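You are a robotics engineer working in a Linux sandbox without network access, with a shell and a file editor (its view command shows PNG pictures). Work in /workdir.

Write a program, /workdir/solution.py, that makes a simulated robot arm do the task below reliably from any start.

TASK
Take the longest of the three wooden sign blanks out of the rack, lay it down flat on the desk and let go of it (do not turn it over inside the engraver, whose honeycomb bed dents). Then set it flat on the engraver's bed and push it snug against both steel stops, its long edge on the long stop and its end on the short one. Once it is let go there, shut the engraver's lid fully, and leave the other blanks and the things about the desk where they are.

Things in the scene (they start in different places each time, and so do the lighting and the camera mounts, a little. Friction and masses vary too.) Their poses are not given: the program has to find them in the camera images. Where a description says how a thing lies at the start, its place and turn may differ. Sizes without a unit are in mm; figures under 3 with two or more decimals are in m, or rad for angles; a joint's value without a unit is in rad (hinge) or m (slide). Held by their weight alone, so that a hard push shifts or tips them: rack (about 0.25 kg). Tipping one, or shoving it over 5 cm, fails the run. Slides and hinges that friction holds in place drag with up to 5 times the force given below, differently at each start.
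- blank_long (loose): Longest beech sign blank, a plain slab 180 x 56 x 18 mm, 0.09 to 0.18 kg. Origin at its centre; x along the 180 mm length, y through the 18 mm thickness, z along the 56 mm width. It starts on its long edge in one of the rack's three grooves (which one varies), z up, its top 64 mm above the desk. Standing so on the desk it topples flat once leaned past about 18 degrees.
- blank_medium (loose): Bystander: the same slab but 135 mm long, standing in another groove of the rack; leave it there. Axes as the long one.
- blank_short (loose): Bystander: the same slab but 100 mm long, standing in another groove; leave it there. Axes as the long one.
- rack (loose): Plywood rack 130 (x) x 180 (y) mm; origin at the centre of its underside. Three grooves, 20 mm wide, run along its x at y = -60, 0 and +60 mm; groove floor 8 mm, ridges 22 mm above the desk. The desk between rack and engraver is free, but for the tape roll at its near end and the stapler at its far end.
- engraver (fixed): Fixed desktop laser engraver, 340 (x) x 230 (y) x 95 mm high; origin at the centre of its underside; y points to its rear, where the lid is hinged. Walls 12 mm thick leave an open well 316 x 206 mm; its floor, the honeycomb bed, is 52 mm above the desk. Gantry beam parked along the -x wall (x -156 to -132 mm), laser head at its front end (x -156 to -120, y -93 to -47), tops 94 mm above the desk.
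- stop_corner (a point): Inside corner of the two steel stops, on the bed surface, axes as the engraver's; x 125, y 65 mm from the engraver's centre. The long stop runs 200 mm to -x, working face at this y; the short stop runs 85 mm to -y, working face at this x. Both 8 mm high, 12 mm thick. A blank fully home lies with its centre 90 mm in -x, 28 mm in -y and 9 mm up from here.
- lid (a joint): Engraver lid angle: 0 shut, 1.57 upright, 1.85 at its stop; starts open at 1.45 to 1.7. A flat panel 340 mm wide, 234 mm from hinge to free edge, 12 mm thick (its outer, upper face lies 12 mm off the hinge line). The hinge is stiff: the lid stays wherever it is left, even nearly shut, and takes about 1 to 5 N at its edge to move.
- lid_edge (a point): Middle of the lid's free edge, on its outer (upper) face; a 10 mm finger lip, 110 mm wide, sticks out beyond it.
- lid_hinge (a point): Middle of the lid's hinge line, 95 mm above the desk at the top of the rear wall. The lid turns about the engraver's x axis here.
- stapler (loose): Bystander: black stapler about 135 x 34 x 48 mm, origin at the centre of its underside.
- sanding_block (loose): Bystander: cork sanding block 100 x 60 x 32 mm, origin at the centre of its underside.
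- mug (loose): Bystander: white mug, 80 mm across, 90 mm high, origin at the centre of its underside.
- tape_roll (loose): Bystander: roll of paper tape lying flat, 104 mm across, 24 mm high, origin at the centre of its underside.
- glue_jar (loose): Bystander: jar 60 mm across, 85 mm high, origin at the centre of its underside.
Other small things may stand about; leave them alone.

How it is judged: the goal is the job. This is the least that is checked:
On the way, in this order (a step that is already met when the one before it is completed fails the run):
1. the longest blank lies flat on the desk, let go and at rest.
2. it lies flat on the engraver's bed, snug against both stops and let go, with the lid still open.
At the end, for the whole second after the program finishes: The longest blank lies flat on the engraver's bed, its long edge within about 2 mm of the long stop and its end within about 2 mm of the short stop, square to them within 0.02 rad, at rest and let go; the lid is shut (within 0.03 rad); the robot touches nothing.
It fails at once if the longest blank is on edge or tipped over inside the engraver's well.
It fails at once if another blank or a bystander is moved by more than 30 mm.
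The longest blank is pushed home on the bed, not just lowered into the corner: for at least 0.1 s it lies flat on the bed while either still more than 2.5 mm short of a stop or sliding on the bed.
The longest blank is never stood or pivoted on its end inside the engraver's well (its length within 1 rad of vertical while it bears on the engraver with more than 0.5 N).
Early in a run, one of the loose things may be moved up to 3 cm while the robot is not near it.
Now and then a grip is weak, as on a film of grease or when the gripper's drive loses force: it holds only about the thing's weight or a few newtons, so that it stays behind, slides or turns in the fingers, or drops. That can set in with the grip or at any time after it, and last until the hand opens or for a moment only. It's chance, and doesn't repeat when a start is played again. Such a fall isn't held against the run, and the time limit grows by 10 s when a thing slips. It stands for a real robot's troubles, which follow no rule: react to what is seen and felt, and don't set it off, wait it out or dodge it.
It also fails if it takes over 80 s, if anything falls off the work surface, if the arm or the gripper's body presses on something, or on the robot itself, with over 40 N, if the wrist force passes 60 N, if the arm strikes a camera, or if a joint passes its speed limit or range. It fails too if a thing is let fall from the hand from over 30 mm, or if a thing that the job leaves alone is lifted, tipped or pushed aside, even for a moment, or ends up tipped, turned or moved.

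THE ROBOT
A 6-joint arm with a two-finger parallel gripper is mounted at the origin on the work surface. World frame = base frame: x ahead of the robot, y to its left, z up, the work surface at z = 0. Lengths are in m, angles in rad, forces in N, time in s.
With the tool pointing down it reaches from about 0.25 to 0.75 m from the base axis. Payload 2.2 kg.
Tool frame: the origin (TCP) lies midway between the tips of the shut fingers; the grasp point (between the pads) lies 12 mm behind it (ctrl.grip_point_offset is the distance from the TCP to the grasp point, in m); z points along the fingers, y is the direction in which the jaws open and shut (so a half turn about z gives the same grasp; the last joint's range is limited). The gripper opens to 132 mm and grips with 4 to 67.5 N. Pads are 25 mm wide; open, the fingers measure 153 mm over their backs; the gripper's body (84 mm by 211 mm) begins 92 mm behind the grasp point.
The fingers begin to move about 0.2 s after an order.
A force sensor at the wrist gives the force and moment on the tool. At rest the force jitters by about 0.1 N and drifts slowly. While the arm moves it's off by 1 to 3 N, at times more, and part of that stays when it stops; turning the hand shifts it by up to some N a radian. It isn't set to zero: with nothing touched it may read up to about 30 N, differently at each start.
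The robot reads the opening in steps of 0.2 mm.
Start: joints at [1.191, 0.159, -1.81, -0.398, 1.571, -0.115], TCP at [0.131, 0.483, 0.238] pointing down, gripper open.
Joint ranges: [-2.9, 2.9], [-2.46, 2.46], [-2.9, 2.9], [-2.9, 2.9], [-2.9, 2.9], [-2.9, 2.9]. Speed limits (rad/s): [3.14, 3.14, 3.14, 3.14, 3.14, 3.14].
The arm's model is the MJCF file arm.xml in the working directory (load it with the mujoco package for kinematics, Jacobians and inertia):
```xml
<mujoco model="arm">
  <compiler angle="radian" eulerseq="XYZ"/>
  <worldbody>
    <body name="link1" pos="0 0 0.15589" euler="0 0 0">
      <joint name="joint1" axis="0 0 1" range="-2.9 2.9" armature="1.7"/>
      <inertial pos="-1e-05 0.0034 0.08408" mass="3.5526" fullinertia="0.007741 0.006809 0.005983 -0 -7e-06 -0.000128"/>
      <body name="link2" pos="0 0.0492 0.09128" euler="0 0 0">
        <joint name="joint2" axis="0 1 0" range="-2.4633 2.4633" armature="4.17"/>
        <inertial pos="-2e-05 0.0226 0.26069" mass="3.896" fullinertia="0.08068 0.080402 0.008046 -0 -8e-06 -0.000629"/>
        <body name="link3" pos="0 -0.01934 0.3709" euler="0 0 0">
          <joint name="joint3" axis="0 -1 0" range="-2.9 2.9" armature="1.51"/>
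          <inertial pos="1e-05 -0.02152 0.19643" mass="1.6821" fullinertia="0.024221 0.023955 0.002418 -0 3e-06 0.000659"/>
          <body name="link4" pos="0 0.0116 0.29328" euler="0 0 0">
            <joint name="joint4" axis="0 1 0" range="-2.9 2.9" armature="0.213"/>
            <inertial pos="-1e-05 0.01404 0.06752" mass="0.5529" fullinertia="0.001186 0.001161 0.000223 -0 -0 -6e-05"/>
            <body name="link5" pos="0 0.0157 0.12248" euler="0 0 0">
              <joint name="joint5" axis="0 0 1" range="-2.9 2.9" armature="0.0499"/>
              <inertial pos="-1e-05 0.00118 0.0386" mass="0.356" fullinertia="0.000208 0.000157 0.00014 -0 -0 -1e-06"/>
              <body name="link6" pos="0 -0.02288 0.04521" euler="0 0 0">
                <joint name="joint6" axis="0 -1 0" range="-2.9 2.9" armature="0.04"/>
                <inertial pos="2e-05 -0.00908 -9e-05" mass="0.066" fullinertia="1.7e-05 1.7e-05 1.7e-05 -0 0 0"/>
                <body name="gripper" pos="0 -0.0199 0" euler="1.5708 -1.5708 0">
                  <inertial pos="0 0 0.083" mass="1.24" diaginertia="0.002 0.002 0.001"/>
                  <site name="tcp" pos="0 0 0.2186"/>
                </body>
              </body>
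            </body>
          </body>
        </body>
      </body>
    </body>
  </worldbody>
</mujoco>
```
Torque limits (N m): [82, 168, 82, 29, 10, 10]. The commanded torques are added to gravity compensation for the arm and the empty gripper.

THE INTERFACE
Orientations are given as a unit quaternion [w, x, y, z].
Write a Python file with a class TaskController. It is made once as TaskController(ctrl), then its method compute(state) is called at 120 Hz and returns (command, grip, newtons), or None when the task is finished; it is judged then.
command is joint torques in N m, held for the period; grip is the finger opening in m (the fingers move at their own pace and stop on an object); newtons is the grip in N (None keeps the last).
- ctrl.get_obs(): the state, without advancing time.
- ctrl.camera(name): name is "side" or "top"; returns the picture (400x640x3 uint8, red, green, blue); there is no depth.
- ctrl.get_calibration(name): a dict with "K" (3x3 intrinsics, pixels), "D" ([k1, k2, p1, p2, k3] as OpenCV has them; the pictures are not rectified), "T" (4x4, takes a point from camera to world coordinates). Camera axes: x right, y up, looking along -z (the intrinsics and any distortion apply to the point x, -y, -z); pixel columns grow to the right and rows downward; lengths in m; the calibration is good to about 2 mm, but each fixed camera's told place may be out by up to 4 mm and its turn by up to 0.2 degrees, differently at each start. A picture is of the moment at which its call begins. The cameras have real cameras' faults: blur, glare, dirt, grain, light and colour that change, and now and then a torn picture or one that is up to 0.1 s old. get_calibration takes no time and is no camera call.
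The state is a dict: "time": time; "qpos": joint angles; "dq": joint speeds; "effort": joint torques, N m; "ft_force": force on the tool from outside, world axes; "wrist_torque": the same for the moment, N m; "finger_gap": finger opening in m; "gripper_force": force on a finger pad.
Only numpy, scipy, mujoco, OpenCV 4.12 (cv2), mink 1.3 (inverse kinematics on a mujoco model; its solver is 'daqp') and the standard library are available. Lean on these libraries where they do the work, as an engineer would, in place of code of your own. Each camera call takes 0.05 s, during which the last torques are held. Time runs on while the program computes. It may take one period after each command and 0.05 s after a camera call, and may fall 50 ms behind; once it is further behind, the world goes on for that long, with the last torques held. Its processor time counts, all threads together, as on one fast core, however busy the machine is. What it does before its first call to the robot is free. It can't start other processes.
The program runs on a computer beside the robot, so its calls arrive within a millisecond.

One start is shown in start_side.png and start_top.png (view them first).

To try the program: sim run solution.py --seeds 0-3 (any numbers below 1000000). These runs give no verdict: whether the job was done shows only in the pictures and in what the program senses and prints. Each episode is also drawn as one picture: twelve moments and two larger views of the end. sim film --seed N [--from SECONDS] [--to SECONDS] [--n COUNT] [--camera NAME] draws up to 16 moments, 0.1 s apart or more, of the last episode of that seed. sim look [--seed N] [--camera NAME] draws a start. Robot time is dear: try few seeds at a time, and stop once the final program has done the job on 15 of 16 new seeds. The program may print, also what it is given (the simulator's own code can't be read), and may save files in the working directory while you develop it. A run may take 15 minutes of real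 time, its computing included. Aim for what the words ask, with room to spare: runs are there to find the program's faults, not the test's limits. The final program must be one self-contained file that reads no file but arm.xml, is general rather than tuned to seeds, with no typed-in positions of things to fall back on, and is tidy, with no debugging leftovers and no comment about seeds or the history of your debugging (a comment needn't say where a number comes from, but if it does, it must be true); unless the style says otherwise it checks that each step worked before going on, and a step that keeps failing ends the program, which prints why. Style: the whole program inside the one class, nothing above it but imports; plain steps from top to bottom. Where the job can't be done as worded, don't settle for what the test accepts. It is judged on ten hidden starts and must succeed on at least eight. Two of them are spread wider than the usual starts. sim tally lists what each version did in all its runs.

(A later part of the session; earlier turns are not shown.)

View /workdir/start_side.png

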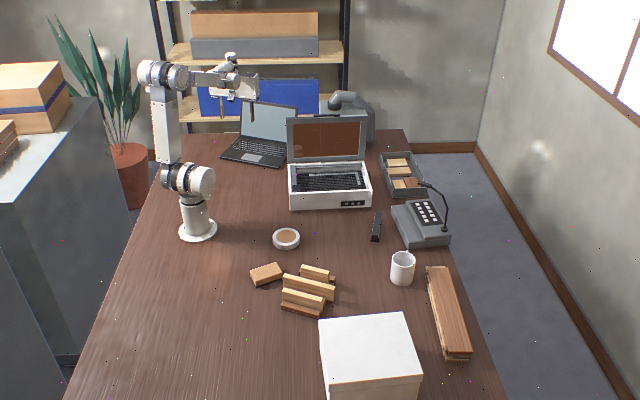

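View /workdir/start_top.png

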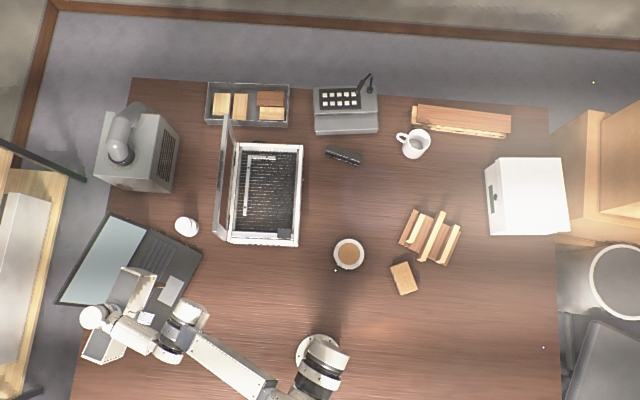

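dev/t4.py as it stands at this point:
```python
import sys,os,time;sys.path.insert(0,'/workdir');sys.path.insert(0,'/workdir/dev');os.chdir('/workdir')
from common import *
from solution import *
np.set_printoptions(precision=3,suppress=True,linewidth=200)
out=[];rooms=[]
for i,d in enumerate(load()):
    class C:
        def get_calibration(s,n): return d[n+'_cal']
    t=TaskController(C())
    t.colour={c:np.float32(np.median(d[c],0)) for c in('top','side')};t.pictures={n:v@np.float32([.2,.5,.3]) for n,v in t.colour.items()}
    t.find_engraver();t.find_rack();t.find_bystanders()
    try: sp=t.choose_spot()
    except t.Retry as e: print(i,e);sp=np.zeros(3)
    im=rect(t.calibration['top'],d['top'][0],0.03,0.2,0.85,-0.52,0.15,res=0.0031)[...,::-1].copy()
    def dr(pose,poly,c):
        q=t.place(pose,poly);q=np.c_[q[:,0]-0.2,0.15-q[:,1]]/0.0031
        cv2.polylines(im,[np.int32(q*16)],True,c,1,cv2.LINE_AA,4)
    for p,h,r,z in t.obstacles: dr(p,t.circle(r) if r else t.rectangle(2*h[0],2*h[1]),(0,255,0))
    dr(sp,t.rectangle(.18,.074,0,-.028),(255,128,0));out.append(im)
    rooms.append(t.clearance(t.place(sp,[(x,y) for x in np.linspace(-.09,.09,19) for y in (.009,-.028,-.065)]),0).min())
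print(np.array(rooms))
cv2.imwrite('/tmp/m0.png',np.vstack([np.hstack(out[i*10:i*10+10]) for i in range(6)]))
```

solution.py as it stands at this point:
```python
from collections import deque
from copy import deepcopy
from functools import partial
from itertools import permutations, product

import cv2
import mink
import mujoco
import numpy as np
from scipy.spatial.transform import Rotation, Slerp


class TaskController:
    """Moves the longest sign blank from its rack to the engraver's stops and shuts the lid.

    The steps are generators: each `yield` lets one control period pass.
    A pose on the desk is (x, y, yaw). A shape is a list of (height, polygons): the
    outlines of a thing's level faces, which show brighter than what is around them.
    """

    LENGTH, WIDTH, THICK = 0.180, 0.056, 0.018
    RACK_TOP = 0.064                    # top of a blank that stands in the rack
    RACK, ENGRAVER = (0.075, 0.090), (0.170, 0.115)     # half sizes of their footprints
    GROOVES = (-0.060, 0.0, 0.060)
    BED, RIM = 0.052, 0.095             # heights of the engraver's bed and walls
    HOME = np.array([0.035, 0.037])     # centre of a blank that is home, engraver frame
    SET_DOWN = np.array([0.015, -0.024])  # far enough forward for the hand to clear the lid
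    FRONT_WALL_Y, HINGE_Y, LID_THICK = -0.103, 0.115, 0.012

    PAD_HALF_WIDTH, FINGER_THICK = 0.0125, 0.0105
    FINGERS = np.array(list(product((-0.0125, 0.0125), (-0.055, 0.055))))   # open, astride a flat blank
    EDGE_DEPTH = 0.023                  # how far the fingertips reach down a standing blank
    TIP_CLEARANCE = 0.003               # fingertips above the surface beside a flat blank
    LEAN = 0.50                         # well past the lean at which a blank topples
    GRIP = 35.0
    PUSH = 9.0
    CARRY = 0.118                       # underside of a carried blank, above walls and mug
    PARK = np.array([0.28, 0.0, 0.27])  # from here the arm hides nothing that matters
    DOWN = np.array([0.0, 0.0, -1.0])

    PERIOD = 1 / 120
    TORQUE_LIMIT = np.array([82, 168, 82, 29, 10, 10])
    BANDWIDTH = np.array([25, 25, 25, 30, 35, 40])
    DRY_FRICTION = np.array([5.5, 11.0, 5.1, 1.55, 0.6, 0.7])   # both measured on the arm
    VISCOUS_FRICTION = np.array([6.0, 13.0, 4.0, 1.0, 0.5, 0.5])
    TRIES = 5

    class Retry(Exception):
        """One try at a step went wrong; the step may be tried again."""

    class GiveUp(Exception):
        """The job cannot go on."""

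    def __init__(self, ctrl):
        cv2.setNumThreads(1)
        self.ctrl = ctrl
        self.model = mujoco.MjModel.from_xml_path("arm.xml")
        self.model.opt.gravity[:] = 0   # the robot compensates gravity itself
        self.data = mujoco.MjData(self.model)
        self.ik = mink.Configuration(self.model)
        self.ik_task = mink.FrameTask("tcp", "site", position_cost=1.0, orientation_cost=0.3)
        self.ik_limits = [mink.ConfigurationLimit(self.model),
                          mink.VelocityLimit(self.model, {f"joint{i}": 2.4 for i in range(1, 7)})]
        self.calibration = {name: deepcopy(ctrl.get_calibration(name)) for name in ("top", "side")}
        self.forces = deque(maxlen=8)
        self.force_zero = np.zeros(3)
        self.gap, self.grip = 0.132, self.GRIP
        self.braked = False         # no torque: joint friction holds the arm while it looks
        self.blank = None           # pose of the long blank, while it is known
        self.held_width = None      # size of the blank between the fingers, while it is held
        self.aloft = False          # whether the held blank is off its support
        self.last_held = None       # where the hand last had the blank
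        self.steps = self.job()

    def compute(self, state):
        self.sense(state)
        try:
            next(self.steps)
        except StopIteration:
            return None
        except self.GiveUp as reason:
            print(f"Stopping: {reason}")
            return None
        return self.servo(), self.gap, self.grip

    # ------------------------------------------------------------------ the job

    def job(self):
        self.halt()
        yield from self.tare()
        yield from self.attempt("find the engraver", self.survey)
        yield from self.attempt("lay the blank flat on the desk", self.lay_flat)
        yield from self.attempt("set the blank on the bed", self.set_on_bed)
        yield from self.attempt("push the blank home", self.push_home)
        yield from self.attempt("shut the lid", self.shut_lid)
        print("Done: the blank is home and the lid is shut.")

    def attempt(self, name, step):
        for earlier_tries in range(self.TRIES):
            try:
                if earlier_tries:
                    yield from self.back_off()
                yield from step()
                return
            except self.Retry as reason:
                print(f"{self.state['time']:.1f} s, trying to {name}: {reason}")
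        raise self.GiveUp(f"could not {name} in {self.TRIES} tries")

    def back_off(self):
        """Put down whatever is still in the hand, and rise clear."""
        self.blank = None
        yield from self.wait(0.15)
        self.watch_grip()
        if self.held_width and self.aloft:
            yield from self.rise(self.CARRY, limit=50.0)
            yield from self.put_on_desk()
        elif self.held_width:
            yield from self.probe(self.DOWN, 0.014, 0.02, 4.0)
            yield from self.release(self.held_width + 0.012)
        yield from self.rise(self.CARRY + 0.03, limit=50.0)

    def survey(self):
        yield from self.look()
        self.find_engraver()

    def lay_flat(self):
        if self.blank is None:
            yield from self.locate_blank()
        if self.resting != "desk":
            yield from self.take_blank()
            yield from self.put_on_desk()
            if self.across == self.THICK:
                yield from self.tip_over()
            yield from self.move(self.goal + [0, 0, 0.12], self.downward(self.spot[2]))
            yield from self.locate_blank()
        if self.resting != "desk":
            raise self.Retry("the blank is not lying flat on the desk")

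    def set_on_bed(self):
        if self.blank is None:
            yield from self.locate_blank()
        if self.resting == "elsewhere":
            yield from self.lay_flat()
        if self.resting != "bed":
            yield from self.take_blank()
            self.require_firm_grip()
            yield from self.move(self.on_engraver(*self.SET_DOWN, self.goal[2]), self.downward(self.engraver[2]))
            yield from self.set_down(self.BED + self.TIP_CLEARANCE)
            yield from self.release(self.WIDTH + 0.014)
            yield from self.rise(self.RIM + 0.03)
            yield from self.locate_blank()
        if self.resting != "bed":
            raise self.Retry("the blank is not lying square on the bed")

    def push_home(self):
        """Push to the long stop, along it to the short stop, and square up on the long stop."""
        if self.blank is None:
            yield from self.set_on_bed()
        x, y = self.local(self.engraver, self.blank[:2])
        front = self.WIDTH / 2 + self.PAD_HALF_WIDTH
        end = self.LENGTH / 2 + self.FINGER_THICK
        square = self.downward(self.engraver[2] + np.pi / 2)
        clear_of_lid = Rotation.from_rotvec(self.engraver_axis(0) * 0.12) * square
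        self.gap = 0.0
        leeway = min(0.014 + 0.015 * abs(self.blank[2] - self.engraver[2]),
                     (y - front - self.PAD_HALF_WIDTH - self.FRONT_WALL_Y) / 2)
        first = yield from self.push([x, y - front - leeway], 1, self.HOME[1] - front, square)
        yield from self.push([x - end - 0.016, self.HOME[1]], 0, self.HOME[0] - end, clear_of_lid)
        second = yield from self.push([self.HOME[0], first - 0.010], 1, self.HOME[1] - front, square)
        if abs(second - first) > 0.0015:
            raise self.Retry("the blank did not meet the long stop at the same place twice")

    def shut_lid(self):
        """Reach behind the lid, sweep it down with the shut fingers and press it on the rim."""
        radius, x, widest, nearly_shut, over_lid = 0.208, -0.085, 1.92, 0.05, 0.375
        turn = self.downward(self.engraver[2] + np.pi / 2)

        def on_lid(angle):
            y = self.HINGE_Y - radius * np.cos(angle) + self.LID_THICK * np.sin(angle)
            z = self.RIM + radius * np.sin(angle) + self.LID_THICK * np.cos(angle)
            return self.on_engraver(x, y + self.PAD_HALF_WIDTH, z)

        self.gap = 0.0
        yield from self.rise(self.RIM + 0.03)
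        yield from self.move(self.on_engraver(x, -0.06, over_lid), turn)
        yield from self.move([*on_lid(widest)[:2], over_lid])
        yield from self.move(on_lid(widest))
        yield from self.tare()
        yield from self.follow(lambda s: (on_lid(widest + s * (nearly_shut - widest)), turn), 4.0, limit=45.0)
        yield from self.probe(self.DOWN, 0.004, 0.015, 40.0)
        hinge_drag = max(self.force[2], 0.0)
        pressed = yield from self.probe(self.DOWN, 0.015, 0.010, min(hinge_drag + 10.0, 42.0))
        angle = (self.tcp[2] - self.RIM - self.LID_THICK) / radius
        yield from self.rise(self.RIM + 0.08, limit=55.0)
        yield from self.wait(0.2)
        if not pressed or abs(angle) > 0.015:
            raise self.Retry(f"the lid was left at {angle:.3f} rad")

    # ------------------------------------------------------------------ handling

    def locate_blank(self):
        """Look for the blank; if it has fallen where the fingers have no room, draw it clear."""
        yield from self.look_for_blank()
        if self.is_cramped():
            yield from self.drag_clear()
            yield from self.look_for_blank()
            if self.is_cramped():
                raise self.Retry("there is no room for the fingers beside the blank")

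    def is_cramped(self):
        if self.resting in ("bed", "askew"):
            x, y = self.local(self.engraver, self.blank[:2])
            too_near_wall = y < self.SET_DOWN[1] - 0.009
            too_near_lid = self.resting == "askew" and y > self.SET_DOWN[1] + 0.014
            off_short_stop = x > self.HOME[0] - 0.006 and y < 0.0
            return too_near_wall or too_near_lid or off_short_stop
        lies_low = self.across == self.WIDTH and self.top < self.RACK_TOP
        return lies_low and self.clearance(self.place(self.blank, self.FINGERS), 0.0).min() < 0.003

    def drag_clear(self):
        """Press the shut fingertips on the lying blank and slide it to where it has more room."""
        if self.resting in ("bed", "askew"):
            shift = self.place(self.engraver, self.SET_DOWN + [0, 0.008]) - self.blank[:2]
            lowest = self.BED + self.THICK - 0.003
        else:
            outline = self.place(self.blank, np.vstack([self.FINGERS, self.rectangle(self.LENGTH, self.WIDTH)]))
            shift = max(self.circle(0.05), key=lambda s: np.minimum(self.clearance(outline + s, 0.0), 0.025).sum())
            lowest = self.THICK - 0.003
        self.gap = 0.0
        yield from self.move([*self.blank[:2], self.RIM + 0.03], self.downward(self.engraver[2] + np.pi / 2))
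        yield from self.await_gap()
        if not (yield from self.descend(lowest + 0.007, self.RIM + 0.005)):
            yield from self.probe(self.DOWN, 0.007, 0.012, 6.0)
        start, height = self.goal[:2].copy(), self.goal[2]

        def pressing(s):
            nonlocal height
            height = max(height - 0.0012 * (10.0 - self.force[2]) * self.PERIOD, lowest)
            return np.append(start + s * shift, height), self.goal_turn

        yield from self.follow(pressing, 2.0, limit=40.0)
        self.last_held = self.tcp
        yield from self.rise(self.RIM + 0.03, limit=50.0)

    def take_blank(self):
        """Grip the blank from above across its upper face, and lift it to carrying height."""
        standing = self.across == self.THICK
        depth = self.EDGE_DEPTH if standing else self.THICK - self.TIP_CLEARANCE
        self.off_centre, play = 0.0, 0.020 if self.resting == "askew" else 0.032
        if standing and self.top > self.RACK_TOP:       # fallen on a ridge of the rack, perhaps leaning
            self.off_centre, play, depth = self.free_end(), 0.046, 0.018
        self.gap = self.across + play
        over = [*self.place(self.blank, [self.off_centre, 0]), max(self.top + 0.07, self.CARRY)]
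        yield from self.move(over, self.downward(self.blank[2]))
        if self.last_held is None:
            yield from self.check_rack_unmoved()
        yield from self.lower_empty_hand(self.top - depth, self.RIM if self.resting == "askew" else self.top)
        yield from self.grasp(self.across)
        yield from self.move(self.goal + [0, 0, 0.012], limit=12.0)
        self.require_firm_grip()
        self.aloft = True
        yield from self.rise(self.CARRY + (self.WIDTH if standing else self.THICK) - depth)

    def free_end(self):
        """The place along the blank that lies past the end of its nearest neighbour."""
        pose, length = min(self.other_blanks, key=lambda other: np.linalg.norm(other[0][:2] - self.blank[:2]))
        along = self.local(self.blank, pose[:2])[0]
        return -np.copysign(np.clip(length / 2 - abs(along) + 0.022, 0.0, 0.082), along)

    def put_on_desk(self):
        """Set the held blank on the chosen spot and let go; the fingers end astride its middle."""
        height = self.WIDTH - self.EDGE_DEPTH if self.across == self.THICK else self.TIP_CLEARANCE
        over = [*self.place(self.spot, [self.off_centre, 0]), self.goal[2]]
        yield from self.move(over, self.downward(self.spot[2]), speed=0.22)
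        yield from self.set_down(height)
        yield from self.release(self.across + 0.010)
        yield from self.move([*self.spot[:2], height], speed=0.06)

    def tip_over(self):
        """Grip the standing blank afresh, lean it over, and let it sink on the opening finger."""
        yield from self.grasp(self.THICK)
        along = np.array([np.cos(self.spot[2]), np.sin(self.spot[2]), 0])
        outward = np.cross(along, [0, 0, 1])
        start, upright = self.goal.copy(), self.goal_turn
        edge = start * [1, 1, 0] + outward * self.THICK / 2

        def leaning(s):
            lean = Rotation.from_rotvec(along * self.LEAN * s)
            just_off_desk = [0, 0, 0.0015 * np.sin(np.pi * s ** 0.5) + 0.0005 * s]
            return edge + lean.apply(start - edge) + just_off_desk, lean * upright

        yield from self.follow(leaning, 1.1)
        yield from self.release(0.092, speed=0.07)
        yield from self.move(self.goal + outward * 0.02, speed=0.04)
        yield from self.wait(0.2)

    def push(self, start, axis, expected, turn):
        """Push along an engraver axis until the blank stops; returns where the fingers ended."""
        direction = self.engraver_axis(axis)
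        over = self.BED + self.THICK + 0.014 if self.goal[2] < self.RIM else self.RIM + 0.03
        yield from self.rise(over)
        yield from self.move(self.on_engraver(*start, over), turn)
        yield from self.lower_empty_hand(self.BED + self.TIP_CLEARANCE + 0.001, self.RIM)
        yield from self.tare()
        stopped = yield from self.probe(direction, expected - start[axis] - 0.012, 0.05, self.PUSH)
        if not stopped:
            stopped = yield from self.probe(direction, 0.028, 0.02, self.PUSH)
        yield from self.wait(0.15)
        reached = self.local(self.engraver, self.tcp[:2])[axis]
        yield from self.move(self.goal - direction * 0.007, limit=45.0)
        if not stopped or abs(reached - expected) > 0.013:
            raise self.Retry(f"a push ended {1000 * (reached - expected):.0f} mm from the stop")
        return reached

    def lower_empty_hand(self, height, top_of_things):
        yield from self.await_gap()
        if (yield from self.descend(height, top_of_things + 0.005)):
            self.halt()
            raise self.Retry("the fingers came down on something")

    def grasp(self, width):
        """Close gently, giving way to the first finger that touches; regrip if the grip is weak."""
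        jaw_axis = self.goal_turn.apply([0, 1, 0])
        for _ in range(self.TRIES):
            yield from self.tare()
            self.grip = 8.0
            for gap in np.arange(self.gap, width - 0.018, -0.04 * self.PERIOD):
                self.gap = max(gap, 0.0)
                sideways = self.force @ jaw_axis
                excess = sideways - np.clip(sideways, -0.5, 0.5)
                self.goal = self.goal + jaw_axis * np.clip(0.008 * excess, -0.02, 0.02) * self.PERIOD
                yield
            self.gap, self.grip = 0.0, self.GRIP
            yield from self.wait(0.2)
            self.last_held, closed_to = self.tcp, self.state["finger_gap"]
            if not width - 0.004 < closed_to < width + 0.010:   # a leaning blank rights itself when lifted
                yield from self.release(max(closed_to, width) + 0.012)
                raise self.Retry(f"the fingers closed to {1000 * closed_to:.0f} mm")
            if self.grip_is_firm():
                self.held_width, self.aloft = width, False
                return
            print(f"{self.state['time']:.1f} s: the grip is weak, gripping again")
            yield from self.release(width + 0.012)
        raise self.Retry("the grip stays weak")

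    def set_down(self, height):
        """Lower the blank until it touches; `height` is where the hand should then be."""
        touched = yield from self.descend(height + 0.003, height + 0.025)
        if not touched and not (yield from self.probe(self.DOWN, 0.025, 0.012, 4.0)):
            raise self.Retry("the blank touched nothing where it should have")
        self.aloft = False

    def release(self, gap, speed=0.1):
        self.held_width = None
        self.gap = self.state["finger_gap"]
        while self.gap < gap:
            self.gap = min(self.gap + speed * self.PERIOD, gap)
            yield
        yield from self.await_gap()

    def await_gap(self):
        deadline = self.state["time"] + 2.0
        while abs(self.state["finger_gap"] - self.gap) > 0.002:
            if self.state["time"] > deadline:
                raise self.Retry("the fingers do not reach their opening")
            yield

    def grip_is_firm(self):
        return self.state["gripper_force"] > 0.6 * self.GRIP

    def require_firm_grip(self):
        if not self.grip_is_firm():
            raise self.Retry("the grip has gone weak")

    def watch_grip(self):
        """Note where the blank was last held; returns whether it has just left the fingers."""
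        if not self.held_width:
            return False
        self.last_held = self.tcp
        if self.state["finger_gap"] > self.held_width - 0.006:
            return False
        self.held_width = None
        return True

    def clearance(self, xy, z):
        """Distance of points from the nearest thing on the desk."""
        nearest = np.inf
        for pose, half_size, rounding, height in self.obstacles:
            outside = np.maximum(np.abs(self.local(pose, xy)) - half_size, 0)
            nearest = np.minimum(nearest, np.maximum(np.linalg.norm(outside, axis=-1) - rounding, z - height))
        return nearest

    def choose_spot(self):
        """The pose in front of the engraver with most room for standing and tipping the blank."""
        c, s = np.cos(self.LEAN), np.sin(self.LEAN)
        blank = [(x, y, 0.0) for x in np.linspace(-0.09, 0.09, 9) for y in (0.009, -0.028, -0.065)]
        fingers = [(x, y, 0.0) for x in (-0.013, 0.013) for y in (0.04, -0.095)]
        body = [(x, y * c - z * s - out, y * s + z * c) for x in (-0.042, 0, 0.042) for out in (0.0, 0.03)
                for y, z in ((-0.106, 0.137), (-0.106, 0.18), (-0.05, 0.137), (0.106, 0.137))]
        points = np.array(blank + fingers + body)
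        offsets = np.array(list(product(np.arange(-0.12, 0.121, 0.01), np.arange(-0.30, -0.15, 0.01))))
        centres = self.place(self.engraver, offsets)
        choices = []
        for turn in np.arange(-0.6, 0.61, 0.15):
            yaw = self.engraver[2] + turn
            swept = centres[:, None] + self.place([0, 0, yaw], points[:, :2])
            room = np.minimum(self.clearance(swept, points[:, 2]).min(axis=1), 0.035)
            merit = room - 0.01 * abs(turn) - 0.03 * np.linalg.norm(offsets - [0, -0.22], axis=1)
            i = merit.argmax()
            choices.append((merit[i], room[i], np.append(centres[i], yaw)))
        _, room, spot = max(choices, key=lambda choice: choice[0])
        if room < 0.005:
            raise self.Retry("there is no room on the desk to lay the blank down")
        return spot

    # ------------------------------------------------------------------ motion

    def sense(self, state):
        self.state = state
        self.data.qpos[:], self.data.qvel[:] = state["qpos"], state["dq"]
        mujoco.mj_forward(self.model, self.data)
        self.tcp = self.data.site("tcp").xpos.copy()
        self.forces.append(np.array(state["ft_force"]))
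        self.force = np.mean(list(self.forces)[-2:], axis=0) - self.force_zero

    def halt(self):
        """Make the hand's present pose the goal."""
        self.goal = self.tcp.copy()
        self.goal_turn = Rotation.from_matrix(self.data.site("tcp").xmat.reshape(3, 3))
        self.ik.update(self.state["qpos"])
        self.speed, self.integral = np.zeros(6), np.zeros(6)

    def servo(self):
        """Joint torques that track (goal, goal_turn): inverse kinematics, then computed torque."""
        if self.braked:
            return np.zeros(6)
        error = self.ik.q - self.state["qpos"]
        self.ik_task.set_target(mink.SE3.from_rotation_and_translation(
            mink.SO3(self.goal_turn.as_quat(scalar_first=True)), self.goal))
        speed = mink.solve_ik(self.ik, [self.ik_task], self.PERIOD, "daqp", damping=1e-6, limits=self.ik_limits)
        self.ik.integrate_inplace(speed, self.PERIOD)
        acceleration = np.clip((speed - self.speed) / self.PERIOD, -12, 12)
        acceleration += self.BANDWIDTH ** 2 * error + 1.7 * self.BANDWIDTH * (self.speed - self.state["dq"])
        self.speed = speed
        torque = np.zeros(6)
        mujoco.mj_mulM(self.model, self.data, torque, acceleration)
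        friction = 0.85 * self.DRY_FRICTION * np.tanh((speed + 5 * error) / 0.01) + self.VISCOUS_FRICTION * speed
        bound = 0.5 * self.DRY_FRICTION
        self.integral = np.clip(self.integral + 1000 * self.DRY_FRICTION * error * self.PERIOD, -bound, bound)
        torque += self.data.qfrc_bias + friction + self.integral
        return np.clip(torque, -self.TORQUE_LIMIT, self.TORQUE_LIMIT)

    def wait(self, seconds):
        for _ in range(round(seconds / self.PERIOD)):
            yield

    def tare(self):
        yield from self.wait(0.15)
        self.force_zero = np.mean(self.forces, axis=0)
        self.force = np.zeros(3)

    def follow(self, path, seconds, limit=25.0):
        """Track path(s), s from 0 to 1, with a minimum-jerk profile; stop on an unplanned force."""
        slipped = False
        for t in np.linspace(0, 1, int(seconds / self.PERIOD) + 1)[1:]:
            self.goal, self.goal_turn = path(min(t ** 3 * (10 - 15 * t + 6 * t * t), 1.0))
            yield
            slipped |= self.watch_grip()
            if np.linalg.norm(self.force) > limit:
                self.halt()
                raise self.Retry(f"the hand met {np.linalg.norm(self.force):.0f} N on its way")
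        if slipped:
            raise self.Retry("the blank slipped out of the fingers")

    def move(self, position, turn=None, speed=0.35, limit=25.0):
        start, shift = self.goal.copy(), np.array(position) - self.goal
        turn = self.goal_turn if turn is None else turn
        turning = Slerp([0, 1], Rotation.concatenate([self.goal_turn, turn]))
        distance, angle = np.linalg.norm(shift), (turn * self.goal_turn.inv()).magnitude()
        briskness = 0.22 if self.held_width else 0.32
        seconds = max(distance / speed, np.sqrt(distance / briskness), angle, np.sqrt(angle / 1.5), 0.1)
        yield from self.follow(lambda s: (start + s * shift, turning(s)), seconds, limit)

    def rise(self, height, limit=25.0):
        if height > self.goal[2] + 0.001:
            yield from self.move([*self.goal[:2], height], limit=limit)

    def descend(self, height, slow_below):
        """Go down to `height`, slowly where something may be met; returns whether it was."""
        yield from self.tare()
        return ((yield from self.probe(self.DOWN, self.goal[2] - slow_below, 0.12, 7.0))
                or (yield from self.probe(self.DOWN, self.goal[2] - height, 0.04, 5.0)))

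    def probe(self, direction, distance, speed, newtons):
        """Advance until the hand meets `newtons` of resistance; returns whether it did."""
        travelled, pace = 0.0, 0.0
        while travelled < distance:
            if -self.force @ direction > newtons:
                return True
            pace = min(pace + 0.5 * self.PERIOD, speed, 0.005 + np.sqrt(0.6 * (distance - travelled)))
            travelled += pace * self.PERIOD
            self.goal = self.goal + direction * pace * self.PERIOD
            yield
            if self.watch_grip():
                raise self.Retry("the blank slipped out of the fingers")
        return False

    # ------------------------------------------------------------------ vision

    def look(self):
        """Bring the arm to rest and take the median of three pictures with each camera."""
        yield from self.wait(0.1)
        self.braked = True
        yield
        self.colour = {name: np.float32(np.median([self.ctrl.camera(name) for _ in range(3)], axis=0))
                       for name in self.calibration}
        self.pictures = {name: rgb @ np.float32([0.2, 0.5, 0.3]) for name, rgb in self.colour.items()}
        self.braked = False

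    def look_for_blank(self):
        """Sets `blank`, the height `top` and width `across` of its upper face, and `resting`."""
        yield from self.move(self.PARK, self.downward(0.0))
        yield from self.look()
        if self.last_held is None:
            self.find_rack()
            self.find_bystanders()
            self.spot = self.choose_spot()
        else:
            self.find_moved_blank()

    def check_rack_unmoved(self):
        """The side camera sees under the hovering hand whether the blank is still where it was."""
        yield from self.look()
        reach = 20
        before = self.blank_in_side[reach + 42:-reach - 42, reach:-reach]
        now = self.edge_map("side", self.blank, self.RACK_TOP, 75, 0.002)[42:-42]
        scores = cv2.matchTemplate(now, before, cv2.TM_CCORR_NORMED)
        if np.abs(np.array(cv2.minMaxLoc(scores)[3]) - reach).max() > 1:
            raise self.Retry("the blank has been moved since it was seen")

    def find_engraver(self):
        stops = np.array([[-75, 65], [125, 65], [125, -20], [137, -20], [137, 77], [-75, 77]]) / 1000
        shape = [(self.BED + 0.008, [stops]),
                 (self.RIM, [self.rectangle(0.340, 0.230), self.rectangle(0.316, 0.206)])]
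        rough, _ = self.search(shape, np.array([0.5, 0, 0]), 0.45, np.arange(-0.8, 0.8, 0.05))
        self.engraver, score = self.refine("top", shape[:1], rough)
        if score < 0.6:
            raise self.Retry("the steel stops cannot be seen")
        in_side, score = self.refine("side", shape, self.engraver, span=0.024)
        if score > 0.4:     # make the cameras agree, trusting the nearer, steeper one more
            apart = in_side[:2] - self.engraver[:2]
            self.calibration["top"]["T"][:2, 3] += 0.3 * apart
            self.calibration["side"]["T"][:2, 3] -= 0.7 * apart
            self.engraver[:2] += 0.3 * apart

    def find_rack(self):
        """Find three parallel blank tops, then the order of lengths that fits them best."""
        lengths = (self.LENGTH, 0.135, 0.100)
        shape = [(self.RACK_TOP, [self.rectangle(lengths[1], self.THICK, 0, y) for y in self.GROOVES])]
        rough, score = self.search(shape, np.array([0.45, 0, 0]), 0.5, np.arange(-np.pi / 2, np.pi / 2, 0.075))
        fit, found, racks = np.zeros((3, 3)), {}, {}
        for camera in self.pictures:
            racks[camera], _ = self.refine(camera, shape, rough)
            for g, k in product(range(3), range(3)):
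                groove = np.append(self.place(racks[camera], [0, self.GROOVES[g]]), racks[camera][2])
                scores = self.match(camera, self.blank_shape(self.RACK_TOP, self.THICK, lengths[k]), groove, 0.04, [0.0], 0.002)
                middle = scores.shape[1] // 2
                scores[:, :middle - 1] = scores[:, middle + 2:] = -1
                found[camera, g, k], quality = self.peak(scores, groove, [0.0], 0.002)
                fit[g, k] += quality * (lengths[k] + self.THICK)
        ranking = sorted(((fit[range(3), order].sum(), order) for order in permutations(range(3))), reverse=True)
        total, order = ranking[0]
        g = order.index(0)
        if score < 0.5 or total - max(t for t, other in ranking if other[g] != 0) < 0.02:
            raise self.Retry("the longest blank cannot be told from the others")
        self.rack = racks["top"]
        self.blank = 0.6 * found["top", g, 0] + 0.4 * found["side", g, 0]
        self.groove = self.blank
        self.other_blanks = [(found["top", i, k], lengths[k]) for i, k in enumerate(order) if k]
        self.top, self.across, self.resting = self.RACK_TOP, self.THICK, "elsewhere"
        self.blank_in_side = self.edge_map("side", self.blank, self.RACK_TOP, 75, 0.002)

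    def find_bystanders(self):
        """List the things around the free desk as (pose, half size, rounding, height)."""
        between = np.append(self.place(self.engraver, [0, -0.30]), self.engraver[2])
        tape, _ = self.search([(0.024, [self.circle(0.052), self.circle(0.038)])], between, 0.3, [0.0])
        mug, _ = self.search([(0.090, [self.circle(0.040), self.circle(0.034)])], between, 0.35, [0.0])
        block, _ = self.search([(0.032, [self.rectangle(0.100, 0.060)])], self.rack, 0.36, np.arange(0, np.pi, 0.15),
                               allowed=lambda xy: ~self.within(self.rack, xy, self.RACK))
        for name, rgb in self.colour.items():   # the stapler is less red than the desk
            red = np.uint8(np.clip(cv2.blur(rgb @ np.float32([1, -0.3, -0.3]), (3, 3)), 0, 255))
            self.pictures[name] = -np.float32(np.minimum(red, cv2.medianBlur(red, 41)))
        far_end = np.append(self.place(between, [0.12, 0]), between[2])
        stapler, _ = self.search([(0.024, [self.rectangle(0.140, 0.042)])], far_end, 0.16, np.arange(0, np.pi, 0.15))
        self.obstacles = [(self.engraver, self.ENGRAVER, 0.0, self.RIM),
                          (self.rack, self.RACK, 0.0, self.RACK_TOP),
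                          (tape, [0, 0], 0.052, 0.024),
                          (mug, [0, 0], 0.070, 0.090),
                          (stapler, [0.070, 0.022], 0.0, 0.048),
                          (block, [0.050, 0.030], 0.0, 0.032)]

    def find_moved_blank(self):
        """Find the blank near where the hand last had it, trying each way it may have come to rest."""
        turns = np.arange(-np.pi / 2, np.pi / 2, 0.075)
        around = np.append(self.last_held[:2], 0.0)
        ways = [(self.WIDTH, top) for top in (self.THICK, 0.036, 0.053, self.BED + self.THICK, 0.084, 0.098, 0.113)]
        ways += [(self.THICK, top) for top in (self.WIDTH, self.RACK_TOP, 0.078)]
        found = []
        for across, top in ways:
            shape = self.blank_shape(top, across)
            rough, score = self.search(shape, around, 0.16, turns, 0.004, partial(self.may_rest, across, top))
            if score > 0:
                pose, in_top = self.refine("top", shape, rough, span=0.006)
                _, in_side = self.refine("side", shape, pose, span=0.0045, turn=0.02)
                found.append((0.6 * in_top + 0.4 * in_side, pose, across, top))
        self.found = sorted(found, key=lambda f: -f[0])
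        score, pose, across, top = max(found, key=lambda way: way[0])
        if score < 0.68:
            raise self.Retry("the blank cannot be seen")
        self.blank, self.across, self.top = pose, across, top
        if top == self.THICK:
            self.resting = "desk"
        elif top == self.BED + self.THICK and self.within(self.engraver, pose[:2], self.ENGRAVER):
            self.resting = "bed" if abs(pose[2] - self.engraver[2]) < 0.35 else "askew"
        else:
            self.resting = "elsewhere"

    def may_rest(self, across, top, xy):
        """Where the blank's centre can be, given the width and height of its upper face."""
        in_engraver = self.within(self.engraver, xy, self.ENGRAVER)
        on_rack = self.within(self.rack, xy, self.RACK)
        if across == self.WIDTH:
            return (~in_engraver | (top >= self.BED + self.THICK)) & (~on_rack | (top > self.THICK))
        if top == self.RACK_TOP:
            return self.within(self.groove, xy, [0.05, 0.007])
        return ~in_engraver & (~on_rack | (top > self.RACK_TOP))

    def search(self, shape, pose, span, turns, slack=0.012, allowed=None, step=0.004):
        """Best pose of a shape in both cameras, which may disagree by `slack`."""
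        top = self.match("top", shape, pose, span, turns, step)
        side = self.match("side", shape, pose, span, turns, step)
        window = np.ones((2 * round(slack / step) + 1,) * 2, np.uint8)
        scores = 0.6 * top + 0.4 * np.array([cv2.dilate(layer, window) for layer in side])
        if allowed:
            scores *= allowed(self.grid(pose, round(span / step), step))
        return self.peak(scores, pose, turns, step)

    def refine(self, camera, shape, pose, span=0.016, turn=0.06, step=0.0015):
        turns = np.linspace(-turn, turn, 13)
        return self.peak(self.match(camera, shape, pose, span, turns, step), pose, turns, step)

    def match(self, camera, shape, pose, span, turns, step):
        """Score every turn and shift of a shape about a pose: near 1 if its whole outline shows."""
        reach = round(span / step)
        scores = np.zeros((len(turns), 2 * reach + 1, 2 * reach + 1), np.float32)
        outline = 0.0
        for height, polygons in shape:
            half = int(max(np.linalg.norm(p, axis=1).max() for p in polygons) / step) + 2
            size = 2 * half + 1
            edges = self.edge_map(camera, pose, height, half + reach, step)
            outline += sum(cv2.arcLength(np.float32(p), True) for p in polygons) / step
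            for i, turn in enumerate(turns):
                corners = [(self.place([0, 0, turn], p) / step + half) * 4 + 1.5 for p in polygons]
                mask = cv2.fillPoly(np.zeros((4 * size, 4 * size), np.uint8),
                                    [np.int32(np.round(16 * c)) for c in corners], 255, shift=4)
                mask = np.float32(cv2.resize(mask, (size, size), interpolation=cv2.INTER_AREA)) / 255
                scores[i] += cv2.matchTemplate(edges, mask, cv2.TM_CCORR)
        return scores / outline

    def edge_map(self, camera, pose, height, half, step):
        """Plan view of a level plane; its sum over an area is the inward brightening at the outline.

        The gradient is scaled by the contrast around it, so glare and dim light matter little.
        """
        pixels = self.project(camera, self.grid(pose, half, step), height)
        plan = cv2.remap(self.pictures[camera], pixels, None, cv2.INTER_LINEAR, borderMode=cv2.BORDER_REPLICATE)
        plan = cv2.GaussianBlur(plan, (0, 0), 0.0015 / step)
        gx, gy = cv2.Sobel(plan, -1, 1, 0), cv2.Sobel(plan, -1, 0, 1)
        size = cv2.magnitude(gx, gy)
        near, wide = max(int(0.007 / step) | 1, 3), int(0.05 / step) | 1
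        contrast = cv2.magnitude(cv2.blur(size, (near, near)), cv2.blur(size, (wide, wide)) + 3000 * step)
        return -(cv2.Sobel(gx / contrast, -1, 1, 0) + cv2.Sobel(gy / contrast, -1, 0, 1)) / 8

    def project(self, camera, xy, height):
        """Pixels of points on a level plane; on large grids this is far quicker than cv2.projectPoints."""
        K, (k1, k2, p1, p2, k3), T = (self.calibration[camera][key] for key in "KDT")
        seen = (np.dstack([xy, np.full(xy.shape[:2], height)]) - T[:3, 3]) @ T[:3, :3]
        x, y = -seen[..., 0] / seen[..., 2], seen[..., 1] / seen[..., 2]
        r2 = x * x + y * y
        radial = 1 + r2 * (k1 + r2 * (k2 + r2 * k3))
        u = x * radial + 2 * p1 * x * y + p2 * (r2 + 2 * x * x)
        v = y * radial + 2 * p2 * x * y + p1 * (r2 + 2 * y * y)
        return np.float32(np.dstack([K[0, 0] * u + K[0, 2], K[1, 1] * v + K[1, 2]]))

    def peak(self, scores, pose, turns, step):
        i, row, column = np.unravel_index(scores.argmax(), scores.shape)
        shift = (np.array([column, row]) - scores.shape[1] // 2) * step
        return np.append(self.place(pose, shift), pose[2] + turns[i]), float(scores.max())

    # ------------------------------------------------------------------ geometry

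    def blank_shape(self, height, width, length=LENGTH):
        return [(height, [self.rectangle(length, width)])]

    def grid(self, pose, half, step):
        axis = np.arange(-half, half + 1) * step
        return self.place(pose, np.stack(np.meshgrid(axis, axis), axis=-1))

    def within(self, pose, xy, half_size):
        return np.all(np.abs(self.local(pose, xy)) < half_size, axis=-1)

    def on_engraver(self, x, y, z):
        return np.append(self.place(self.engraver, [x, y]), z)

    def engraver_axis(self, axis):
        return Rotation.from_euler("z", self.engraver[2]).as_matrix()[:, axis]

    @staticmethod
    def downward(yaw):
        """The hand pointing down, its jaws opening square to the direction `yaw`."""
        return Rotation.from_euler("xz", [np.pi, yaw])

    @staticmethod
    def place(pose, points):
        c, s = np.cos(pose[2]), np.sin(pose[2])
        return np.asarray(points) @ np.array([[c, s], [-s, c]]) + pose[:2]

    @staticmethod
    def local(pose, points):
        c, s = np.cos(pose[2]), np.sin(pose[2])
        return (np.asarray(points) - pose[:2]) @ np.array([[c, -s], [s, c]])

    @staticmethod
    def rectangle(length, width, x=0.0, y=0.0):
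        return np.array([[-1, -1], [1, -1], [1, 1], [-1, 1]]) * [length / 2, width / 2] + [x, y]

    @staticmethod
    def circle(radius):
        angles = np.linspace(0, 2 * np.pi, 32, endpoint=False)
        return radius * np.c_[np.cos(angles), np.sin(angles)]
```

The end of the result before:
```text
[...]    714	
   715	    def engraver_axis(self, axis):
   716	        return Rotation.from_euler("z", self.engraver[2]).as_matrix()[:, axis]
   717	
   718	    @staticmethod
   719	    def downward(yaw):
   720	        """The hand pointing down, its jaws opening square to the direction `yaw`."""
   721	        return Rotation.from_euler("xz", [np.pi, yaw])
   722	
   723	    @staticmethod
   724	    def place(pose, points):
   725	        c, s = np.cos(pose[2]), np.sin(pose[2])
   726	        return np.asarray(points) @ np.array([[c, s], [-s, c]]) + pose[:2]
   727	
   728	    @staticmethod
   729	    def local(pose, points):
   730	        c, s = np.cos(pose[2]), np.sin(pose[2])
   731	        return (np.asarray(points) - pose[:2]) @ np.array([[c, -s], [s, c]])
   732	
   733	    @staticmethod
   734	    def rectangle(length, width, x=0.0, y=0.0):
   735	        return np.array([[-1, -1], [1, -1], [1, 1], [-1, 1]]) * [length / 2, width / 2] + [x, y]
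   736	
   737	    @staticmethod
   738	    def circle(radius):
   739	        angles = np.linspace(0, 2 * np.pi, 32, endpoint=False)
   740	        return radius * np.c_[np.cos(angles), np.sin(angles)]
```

```bash
cd /workdir; cp solution.py dev/prev.py; python3 - <<'E'
s=open('solution.py').read()
def rep(a,b):
    global s
    assert s.count(a)==1,a
    s=s.replace(a,b)
def cut(a,b,new):
    global s
    i=s.index(a); j=s.index(b,i); s=s[:i]+new+s[j:]
rep("        self.found = sorted(found, key=lambda f: -f[0])\n","")
rep('''            if score > 0:
                pose, in_top = self.refine("top", shape, rough, span=0.006)
                _, in_side = self.refine("side", shape, pose, span=0.0045, turn=0.02)
                found.append((0.6 * in_top + 0.4 * in_side, pose, across, top))
        score, pose, across, top = max(found, key=lambda way: way[0])
''','''            if score > 0:
                pose, in_top = self.refine("top", shape, rough, span=0.006)
                _, in_side = self.refine("side", shape, pose, span=0.0045, turn=0.02)
                found.append((0.6 * in_top + 0.4 * in_side, pose, across, top))
        score, pose, across, top = max(found, key=lambda way: way[0], default=(0, None, None, None))
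''')
rep('''        pixels = self.project(camera, self.grid(pose, half, step), height)
        plan = cv2.remap(self.pictures[camera], pixels, None, cv2.INTER_LINEAR, borderMode=cv2.BORDER_REPLICATE)
        plan = cv2.GaussianBlur(plan, (0, 0), 0.0015 / step)
''','''        plan = cv2.GaussianBlur(self.plan_view(camera, pose, height, half, step), (0, 0), 0.0015 / step)
''')
rep('''"""Plan view of a level plane; its sum over an area is the inward brightening at the outline.''','''"""A plan view whose sum over an area is the inward brightening across that area's outline.''')
cut('    def project(','    def peak','''    def plan_view(self, camera, pose, height, half, step):
        """The picture resampled on a level plane, on the points of grid(pose, half, step)."""
        K, D, T = (self.calibration[camera][key] for key in "KDT")
        axes = Rotation.from_euler("z", pose[2]).as_matrix()[:, :2] * step
        corner = np.append(self.place(pose, [-half * step, -half * step]), height)
        grid_to_ray = np.diag([1, -1, -1]) @ T[:3, :3].T @ np.c_[axes, corner - T[:3, 3]]
        maps = cv2.initUndistortRectifyMap(K, D, np.linalg.inv(grid_to_ray), np.eye(3),
                                           (2 * half + 1, 2 * half + 1), cv2.CV_32FC1)
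        return cv2.remap(self.pictures[camera], *maps, cv2.INTER_LINEAR, borderMode=cv2.BORDER_REPLICATE)

''')
rep('''        self.aloft = False

    def release''','''        self.aloft = False
        if self.goal[2] > height + 0.008:   # it has slid or turned in the fingers: let it settle level
            self.grip = 5.0
            yield from self.probe(self.DOWN, self.goal[2] - height - 0.003, 0.025, 12.0)

    def release''')
cut('    def check_rack_unmoved','    def find_engraver','''    def check_blank_unmoved(self):
        """The side camera sees under the hovering hand whether the blank is still where it was."""
        yield from self.look()
        reach = 20
        before = self.side_strip_before[reach:-reach, reach:-reach]
        scores = cv2.matchTemplate(self.side_strip(), before, cv2.TM_CCORR_NORMED)
        along, across = np.abs(np.array(cv2.minMaxLoc(scores)[3]) - reach)
        if along > 4 or across > 2:
            raise self.Retry("the blank has been moved since it was seen")

    def side_strip(self):
        """Edges around the blank in the rack as the side camera sees them, 2 mm to a pixel."""
        return self.edge_map("side", self.blank, self.RACK_TOP, 75, 0.002)[42:-42]

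''')
rep("self.check_rack_unmoved()","self.check_blank_unmoved()")
rep('''self.blank_in_side = self.edge_map("side", self.blank, self.RACK_TOP, 75, 0.002)''','self.side_strip_before = self.side_strip()')
rep('''                scores = self.match(camera, self.blank_shape(self.RACK_TOP, self.THICK, lengths[k]), groove, 0.04, [0.0], 0.002)
''','''                blank = self.blank_shape(self.RACK_TOP, self.THICK, lengths[k])
                scores = self.match(camera, blank, groove, 0.04, [0.0], 0.002)
''')
rep("middle + 2:] = -1\n","middle + 2:] = -1    # it can only slide along the groove\n")
rep('''        """Sets `blank`, the height `top` and width `across` of its upper face, and `resting`."""
''','''        """Sets `blank`, the height `top` and width `across` of its upper face, and `resting`.

        `resting` is "desk" or "bed" if it lies flat there, "askew" if it is on the bed but turned
        too far to be pushed, and "elsewhere" otherwise (in the rack, on edge, or on something).
        """
''')
rep("    FINGERS = np.array(list(product((-0.0125, 0.0125), (-0.055, 0.055))))   # open, astride a flat blank","    FINGERS = np.array(list(product((-0.0125, 0.0125), (-0.055, 0.055))))   # footprint astride a flat blank")
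rep("    SET_DOWN = np.array([0.015, -0.024])  # far enough forward for the hand to clear the lid","    SET_DOWN = np.array([0.015, -0.024])    # far enough forward for the hand to clear the lid")
rep("    GRIP = 35.0\n    PUSH = 9.0\n","    GRIP, PUSH = 35.0, 9.0              # newtons: finger force, and force against a stop\n")
rep("# from here the arm hides nothing that matters","# the hand waits here while the cameras look at the desk")
rep('''    def is_cramped(self):
''','''    def is_cramped(self):
        """Whether the lying blank can be neither gripped nor pushed home from where it is."""
''')
open('solution.py','w').write(s)
w=open('dev/wrap.py').read()
i=w.index("        finally:"); j=w.index("\n",i)
w=w[:i]+"        finally: print('  found %.1f'%self.state['time'],self.blank,self.across,self.top,self.resting)"+w[j:]
open('dev/wrap.py','w').write(w)
E
awk 'length>120{print FILENAME": "FNR}' solution.py; python3 dev/t4.py
cat > dev/turn.py <<'E'

_Dbg = TaskController
class TaskController(_Dbg):
    n=0
    def shut_lid(self):
        yield
    def push_home(self):
        yield
    def check_blank_unmoved(self):
        self.n+=1
        if self.n==1: self.calibration['side']['T'][:2,3]+=[0.012,0.015]
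        try: yield from super().check_blank_unmoved()
        finally:
            if self.n==1: self.calibration['side']['T'][:2,3]-=[0.012,0.015]
    def grasp(self,w):
        tilt='take_blank' in [f.function for f in inspect.stack()]
        up=self.goal_turn
        if tilt: yield from self.move(self.goal+[0,0,.002],up*Rotation.from_euler('y',0.17))
        yield from super().grasp(w)
        self.up=up
    def rise(self,h,limit=25.0):
        if self.held_width: yield from self.move([*self.goal[:2],h],self.up)
        else: yield from super().rise(h,limit)
E
cat solution.py dev/wrap.py dev/turn.py > dev/turn_run.py; sim run dev/turn_run.py --seeds 24 | cut -c1-220
```

```text
[0.035 0.033 0.035 0.042 0.034 0.037 0.037 0.037 0.042 0.035 0.054 0.038 0.035 0.042 0.043 0.034 0.017 0.066 0.034 0.036 0.028 0.035 0.035 0.031 0.038 0.023 0.028 0.024 0.037 0.027 0.041 0.036 0.024
 0.032 0.031 0.04  0.029 0.033 0.046 0.016 0.036 0.034 0.02  0.032 0.043 0.044 0.029 0.032 0.041 0.039 0.04  0.034 0.035 0.044 0.037 0.041 0.022 0.041 0.036 0.032]
seed 24: ran (35.59 s, 1.52 s of it while the program computed)
  peaks (forces smoothed over 0.04 s; joint_speed as a share of its limit): {'wrist_N': 3.44, 'joint_speed': 0.71}
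  printed:
      spot [ 0.5284  0.0143 -0.45  ] blank [ 0.4627 -0.3597 -0.6218] eng [0.5184 0.2143 0.    ]
    4.1 s, trying to lay the blank flat on the desk: the blank has been moved since it was seen
      spot [ 0.5284  0.0143 -0.45  ] blank [ 0.4627 -0.3597 -0.6218] eng [0.5184 0.2143 0.    ]
      found 22.7 [ 0.5138 -0.023  -0.4558] 0.056 0.018 desk
      found 33.4 [ 0.5335  0.1885 -0.0058] 0.056 0.06999999999999999 bed
    Done: the blank is home and the lid is shut.
      WEAK 15.91 31.45 135 min 4.7
      touch [36.0, 57.9] grasp fmax [0.4, 0.4, 1.1] lid fmax 0.0
      end 34.2 /workdir/logs/0.23240.pkl
seed 24 drawn, picture: /workdir/pics/film_97_24.png
1 run
```

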